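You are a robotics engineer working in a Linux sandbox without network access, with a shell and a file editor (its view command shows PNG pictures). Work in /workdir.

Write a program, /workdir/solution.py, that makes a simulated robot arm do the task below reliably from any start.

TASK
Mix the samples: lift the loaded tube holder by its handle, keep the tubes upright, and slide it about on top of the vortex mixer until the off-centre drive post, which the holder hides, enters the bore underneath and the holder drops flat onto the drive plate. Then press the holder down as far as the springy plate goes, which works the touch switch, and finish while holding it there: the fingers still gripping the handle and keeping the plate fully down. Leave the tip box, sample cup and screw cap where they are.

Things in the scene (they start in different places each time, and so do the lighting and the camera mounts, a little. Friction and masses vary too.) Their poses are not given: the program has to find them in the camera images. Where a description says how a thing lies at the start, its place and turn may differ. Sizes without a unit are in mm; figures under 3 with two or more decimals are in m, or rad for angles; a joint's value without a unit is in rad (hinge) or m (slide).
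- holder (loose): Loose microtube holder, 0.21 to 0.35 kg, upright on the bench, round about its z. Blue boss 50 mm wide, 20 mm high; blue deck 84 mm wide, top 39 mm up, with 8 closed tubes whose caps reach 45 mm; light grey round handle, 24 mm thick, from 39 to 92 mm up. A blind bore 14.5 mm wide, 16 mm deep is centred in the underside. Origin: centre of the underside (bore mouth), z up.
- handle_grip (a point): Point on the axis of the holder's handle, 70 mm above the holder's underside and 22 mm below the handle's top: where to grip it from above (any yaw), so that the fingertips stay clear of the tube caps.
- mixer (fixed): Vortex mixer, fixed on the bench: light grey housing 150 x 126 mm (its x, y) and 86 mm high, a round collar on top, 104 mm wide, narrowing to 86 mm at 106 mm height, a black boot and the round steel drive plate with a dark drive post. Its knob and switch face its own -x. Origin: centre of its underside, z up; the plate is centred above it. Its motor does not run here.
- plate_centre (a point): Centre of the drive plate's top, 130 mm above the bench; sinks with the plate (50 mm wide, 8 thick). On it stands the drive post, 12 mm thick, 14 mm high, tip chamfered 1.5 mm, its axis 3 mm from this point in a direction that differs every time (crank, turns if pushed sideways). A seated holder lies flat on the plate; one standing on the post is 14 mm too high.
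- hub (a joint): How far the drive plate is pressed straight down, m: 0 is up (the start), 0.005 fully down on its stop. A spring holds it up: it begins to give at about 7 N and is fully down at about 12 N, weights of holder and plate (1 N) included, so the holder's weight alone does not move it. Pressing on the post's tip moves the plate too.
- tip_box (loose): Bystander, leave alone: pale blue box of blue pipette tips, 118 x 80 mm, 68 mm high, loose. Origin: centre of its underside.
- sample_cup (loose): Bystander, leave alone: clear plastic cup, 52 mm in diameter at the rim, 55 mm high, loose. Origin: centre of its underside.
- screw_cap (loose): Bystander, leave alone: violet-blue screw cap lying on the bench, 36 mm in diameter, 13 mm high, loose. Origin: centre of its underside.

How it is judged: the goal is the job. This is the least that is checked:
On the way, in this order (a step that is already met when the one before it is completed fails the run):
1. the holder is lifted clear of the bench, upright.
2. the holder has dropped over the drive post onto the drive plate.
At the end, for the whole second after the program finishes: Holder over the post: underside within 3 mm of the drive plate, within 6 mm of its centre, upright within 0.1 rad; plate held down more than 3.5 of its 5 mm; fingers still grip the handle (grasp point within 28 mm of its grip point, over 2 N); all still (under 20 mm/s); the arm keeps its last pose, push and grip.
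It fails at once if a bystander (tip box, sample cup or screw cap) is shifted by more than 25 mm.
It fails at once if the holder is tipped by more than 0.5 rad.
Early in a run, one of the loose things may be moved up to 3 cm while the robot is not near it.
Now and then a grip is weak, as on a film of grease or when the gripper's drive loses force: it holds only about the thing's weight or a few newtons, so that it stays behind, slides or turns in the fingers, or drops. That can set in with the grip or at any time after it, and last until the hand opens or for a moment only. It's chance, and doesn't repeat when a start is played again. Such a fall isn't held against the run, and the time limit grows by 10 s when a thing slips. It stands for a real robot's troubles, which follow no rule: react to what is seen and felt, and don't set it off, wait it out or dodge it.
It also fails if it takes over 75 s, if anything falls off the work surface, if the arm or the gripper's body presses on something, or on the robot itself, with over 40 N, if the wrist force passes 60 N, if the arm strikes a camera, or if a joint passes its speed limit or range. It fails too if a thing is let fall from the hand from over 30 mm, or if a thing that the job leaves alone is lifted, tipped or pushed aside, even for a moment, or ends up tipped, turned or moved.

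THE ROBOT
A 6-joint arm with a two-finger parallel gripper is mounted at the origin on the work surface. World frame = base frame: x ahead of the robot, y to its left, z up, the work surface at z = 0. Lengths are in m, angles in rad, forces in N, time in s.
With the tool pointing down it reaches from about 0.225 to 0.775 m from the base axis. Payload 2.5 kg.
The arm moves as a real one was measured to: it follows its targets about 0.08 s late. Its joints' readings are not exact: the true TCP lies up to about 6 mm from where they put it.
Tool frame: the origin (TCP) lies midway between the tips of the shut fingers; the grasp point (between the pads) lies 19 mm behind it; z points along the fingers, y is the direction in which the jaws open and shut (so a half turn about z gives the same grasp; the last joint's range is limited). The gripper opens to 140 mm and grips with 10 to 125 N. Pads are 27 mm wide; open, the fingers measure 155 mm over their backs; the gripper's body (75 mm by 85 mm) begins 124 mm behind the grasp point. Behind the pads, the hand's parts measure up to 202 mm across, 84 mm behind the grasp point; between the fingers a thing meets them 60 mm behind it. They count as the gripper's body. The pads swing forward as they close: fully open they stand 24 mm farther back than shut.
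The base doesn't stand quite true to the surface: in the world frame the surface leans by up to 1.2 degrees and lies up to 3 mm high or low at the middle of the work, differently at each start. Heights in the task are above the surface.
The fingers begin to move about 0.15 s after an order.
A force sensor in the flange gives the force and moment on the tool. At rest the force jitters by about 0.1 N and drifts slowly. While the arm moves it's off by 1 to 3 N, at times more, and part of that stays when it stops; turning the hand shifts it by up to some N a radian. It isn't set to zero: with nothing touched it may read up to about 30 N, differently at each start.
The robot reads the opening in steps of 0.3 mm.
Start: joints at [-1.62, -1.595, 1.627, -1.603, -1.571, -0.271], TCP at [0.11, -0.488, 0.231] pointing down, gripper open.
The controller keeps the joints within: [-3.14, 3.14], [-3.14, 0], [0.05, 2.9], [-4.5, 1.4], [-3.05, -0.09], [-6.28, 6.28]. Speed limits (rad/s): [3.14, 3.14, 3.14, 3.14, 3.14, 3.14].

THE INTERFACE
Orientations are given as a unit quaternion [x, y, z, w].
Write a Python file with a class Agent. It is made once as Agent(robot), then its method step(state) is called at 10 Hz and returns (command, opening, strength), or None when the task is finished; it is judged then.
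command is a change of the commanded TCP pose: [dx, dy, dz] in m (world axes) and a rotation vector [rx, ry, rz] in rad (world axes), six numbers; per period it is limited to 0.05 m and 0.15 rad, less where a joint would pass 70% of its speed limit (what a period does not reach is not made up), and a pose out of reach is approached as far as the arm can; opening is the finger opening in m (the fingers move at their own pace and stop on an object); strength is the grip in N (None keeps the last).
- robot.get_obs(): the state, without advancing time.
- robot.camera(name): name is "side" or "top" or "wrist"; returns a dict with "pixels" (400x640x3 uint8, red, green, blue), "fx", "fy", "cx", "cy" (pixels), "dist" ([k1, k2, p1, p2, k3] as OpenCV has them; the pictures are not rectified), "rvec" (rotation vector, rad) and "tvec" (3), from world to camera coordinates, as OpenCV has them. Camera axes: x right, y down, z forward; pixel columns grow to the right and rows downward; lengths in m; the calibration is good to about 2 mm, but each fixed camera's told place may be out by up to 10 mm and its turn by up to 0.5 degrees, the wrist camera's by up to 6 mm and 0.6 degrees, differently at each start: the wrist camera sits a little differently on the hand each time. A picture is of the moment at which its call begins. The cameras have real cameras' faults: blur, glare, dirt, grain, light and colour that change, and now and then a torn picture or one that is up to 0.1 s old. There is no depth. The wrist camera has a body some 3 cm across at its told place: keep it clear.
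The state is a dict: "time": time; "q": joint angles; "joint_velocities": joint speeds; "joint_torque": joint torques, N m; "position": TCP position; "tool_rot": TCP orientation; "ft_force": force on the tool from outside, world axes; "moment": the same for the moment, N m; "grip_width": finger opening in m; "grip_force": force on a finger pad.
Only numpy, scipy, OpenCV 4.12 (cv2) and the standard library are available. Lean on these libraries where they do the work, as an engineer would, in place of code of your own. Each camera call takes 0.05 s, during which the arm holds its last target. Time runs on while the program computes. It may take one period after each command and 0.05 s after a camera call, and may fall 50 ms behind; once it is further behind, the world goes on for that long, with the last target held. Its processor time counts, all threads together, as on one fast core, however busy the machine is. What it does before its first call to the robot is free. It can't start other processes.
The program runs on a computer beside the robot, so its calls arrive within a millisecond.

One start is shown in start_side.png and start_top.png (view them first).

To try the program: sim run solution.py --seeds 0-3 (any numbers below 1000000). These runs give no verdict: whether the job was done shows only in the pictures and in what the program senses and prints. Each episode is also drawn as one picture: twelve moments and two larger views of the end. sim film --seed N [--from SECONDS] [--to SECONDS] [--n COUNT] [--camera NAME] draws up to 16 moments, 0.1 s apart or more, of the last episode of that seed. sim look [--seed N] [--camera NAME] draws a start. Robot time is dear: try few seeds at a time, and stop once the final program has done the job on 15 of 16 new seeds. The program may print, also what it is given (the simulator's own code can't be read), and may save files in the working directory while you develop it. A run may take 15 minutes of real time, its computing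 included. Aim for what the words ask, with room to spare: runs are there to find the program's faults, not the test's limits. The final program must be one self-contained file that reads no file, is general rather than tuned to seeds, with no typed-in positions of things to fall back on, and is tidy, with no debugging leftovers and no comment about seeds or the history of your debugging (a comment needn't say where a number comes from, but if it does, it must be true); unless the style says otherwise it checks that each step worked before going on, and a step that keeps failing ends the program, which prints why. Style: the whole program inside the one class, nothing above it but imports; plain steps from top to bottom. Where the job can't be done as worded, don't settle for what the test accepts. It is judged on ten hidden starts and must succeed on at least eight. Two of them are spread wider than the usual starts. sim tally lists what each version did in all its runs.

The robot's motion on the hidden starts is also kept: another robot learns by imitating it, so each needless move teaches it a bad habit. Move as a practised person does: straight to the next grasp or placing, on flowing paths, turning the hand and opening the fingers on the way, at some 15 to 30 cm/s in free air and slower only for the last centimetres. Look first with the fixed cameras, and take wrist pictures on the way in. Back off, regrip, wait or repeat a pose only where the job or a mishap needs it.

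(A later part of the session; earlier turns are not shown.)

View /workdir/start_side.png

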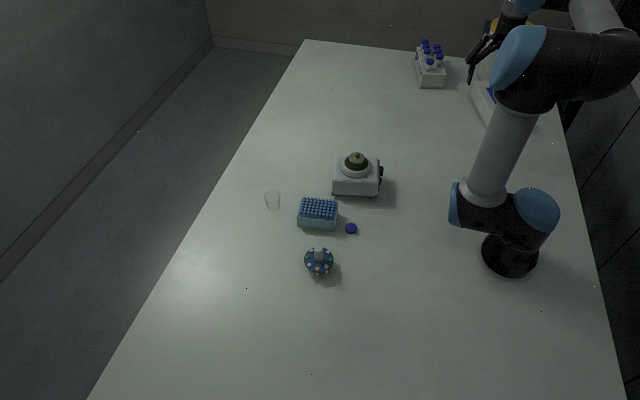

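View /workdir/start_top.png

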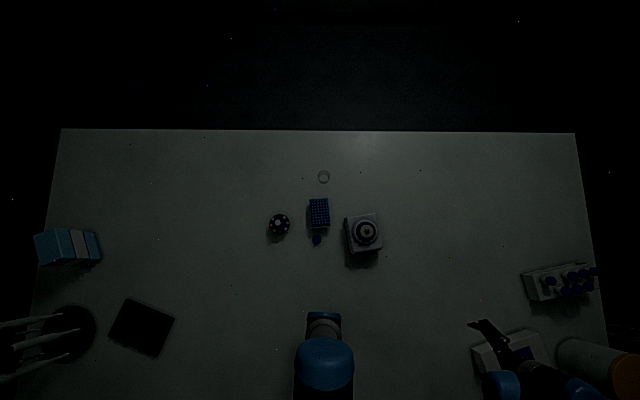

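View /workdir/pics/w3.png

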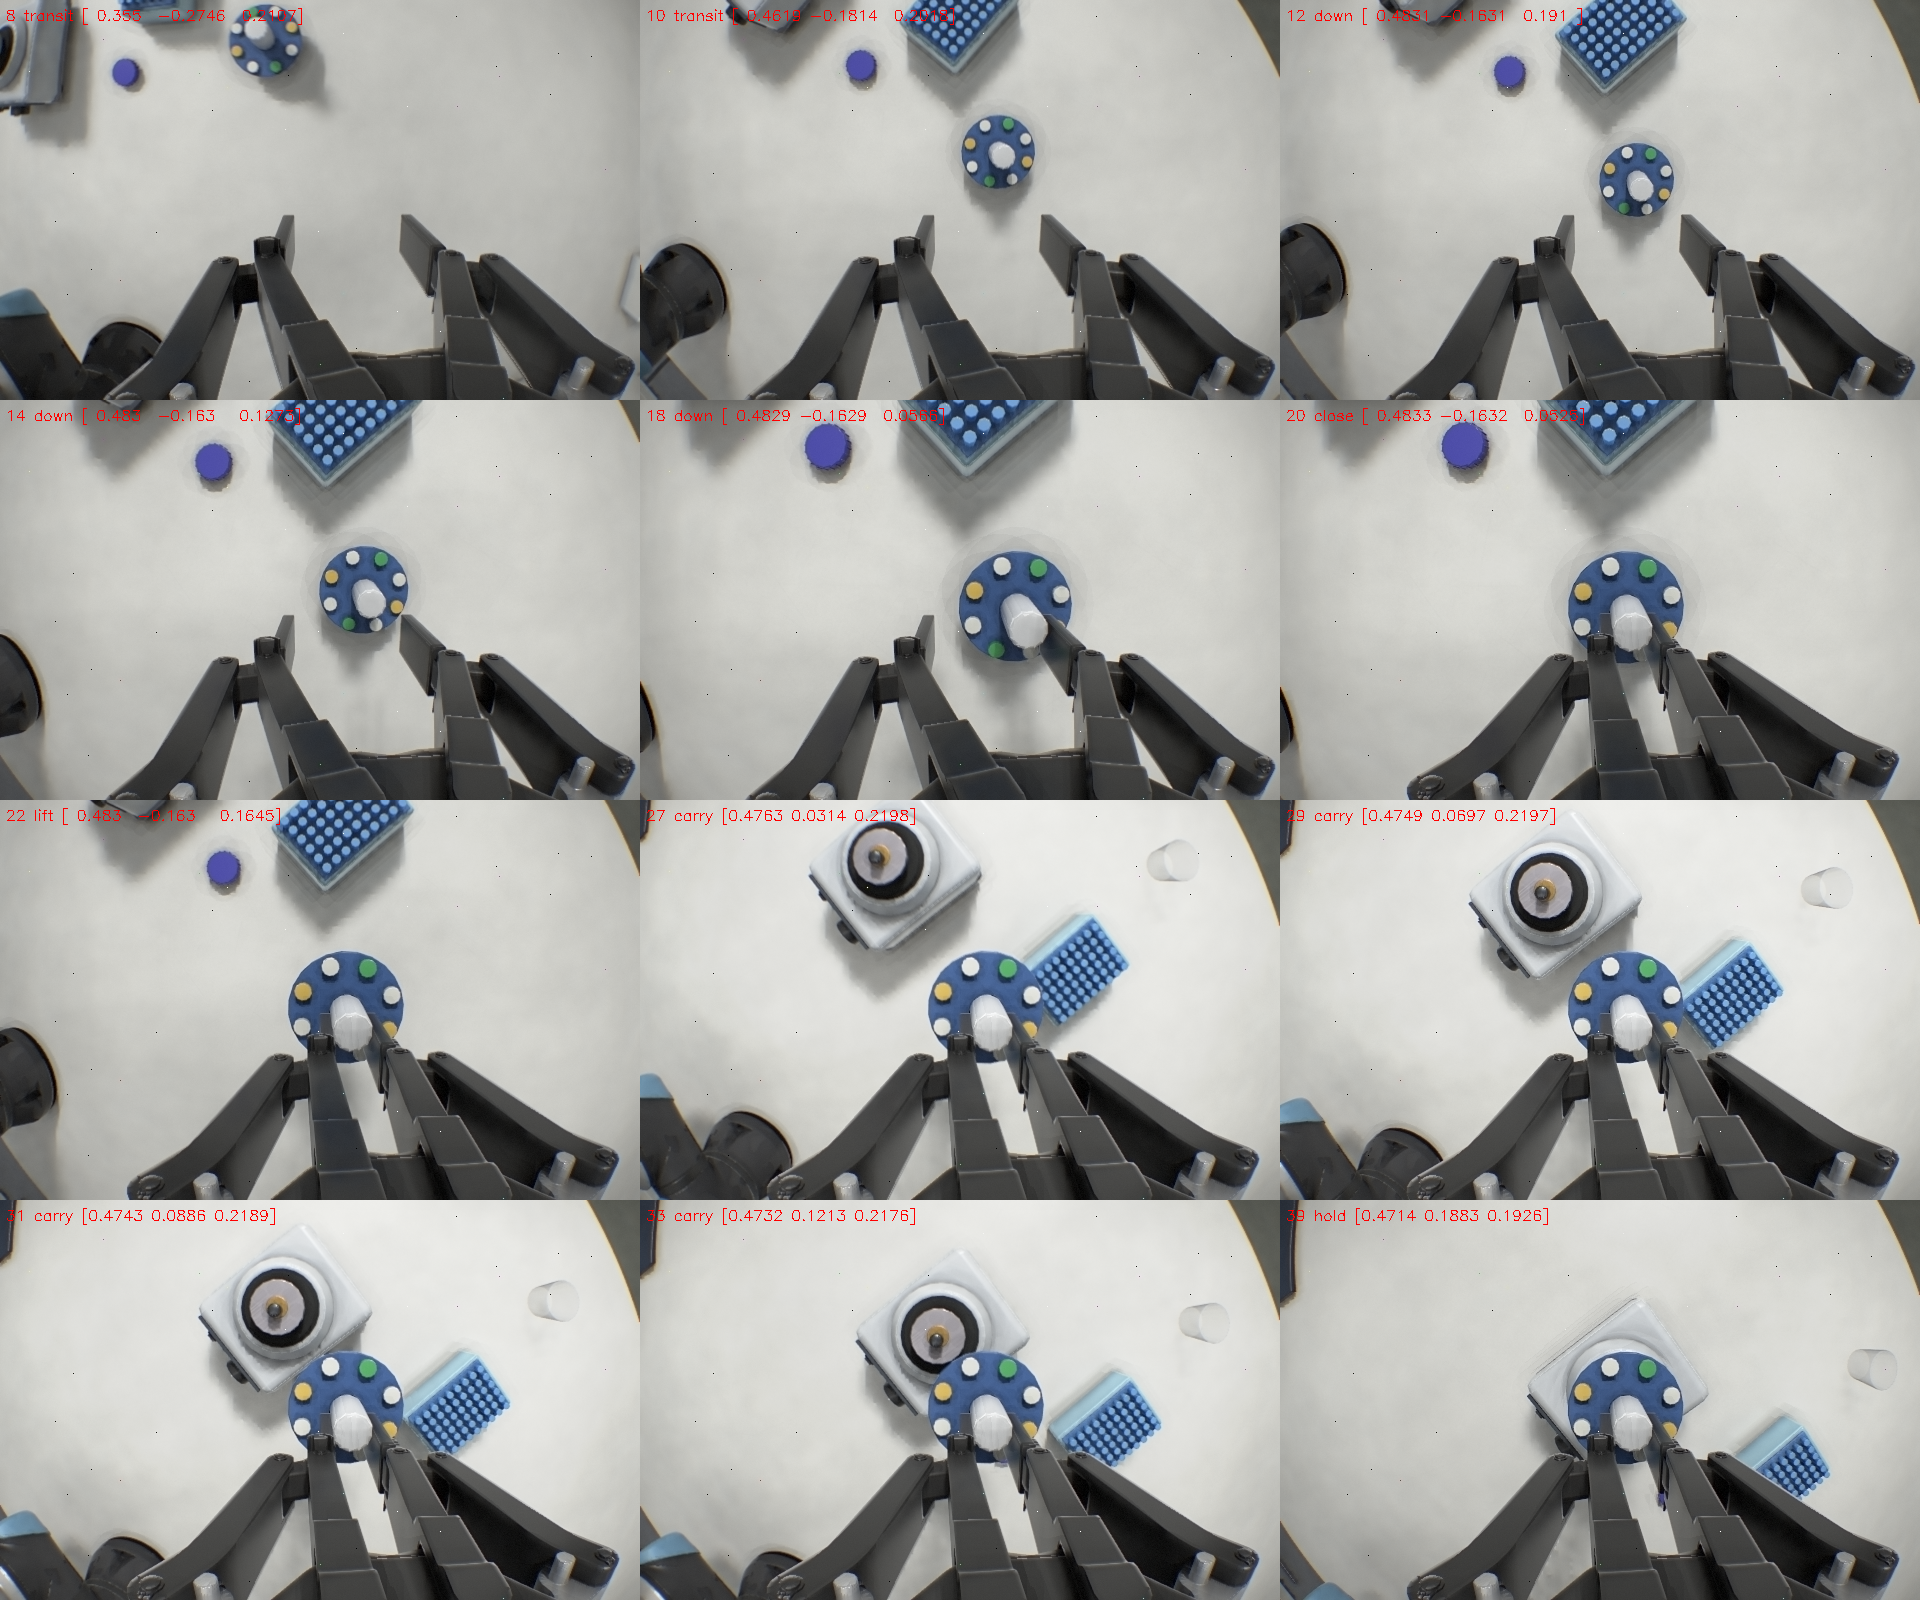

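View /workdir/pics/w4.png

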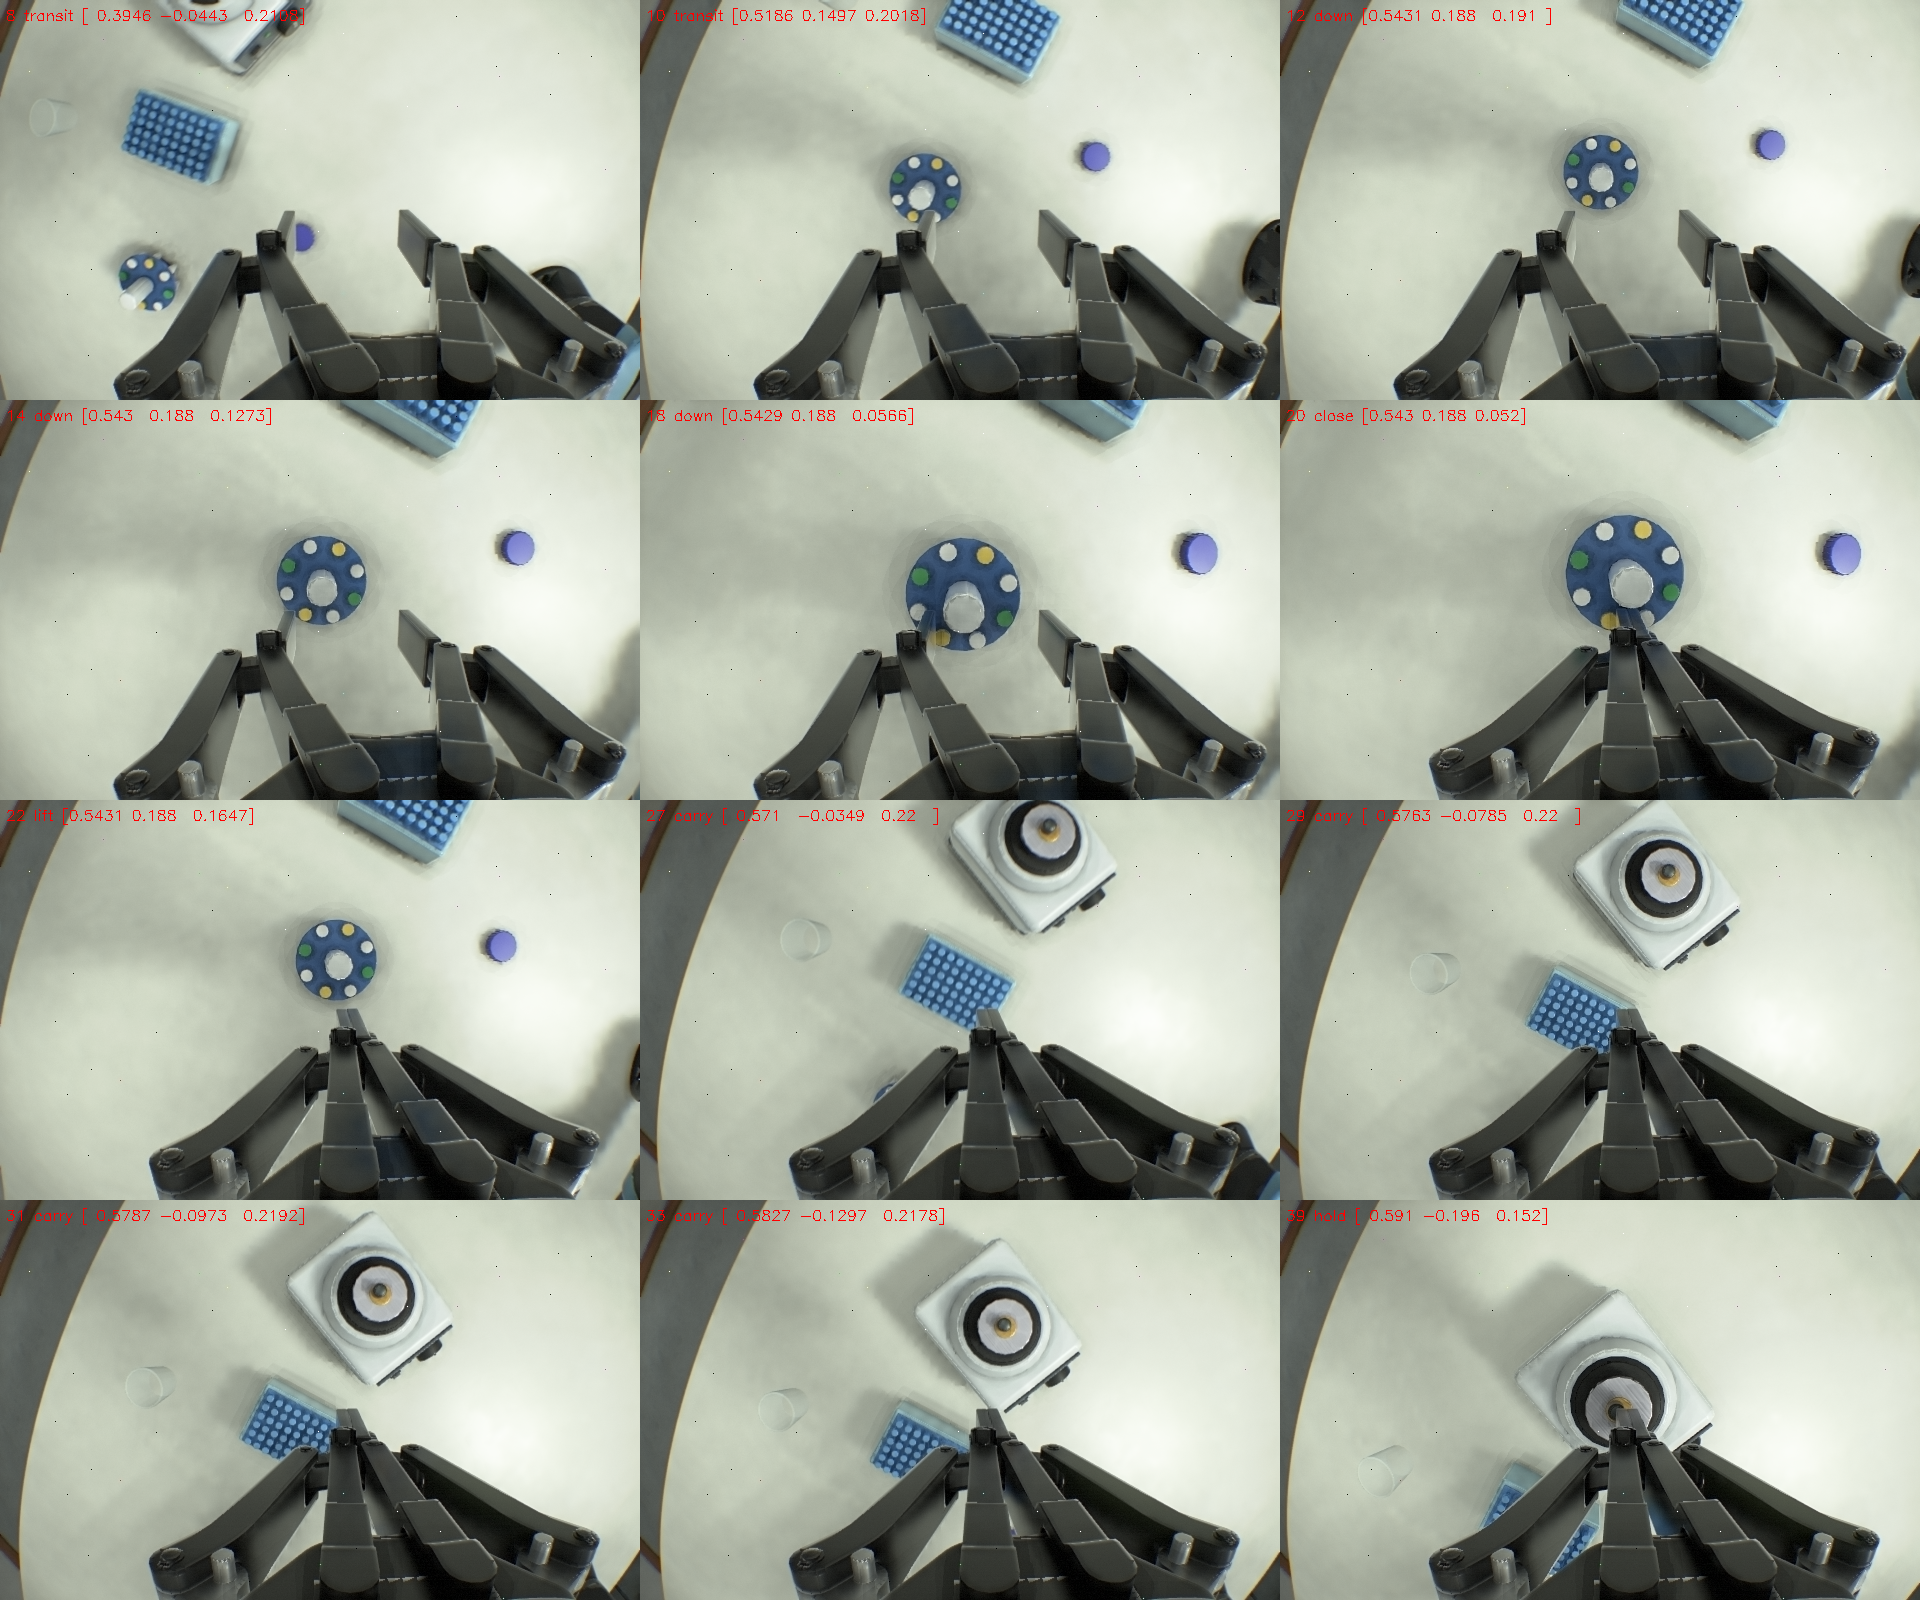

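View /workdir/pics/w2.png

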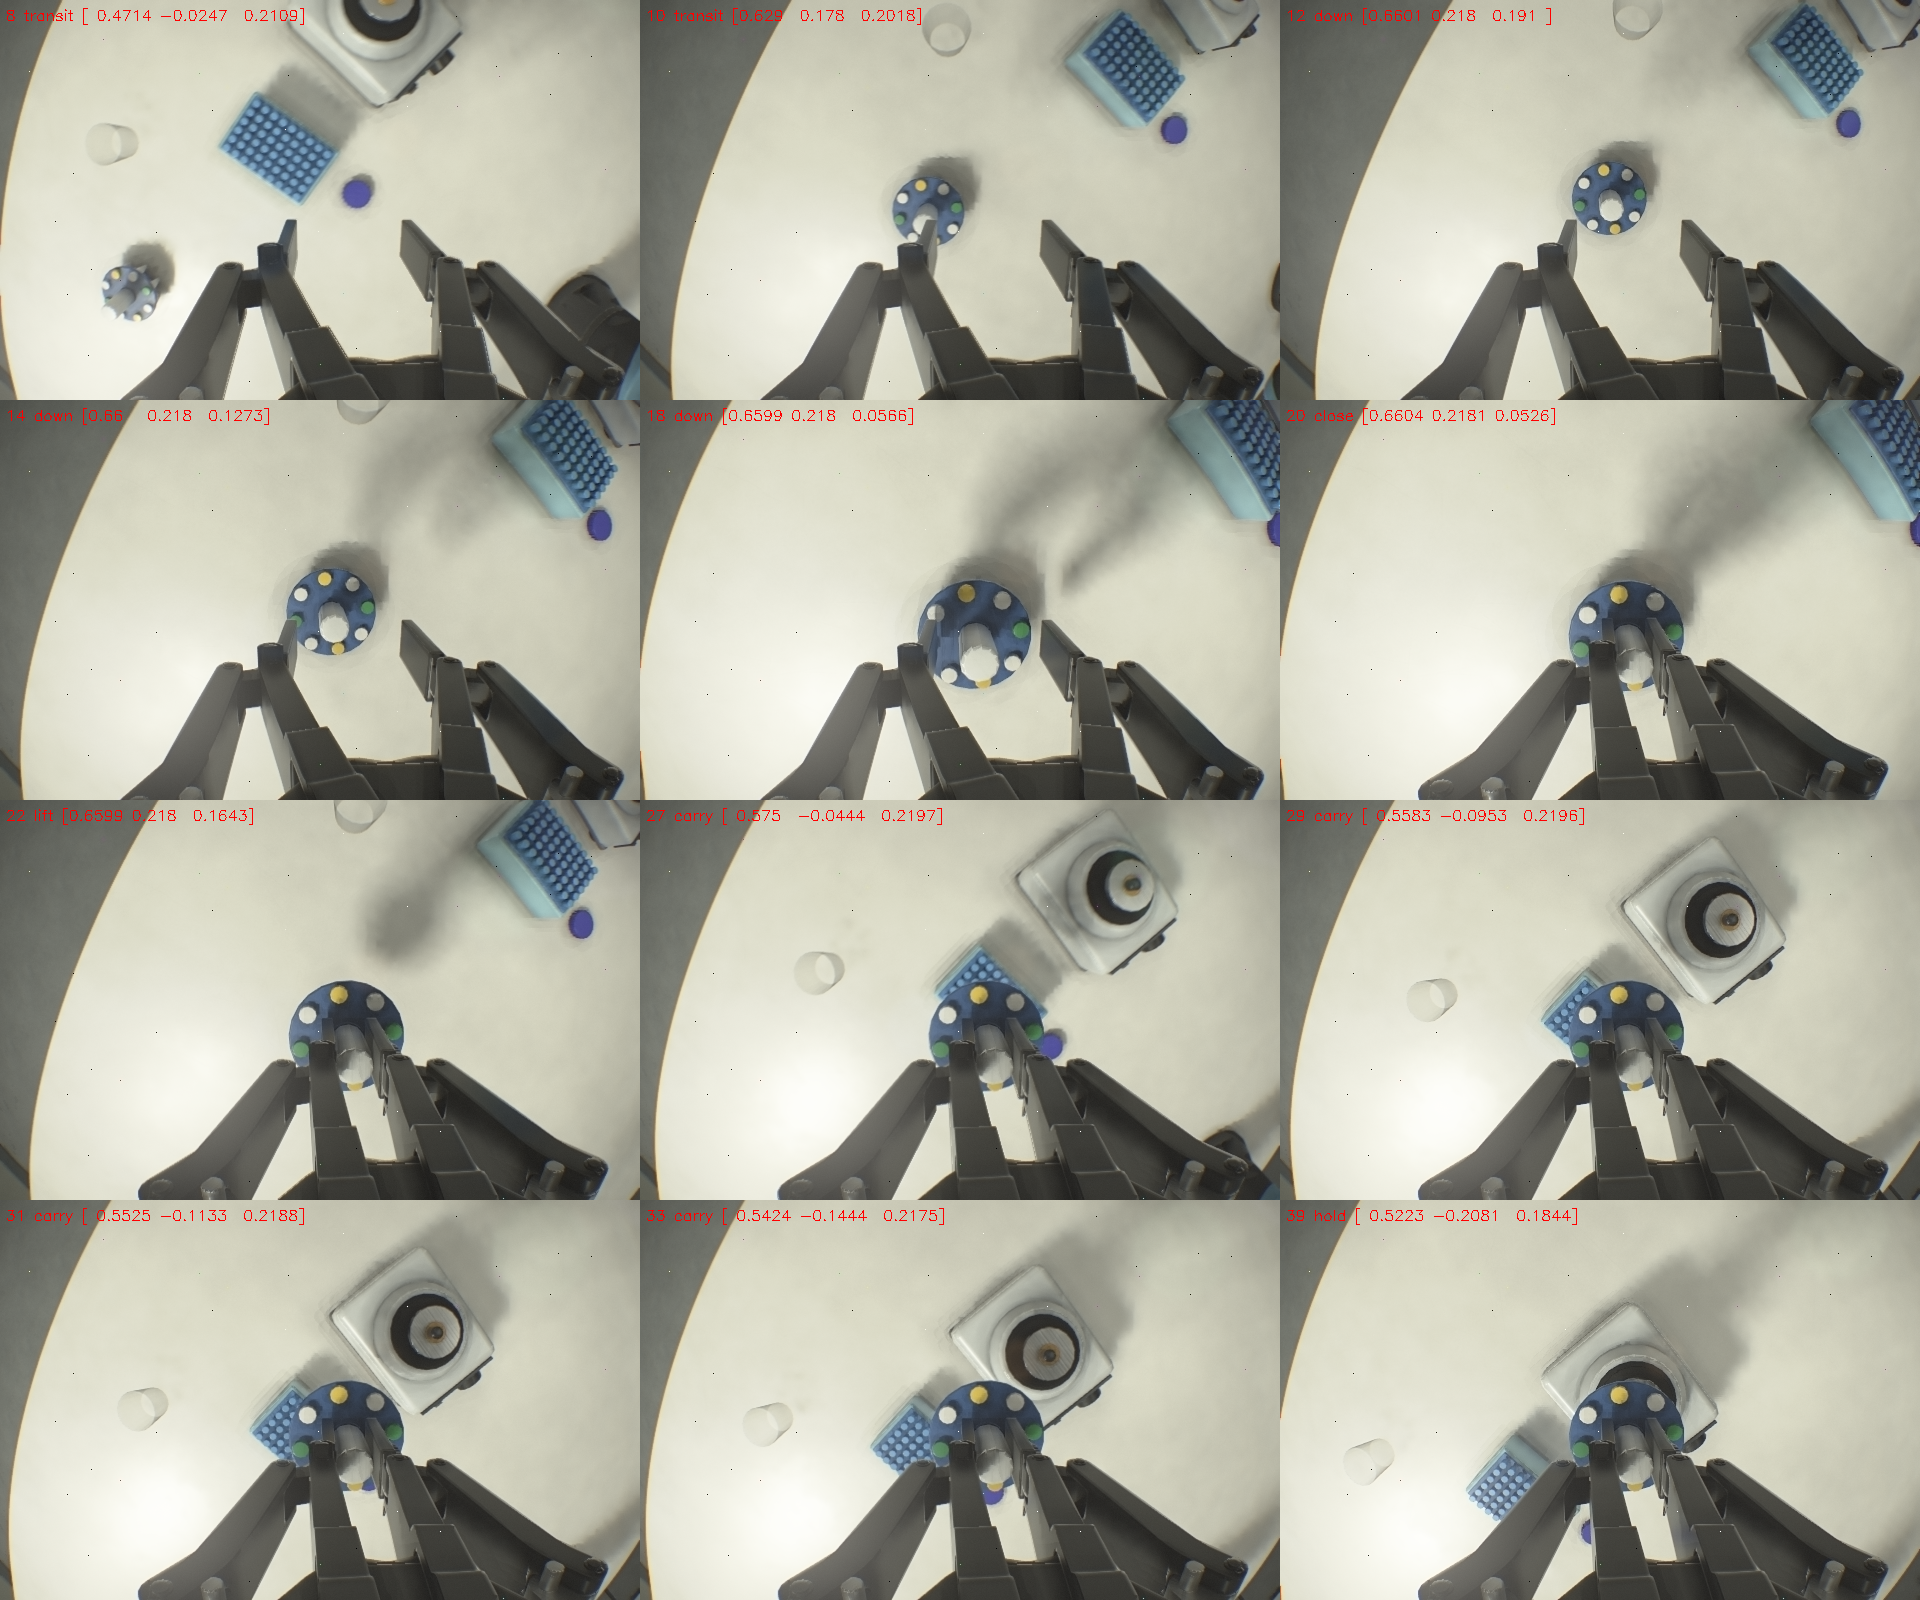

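```bash
cd /workdir; python3 - <<'E'
import pickle,numpy as np,cv2
T=[]
for k,L in ((2,[(29,440,120),(32,420,140),(20,345,235)]),(3,[(29,270,90),(32,290,120),(20,345,205)]),(4,[(29,380,75),(33,365,125),(18,325,195)])):
    log,pics=pickle.load(open(f'data/p{k}.pkl','rb'))
    T.append(np.hstack([cv2.resize(pics[i][3]['pixels'][y-65:y+65,x-65:x+65,::-1],None,fx=4.5,fy=4.5,interpolation=cv2.INTER_CUBIC) for i,x,y in L]))
cv2.imwrite('pics/z.png',np.vstack(T))
E
```

View /workdir/pics/z.png

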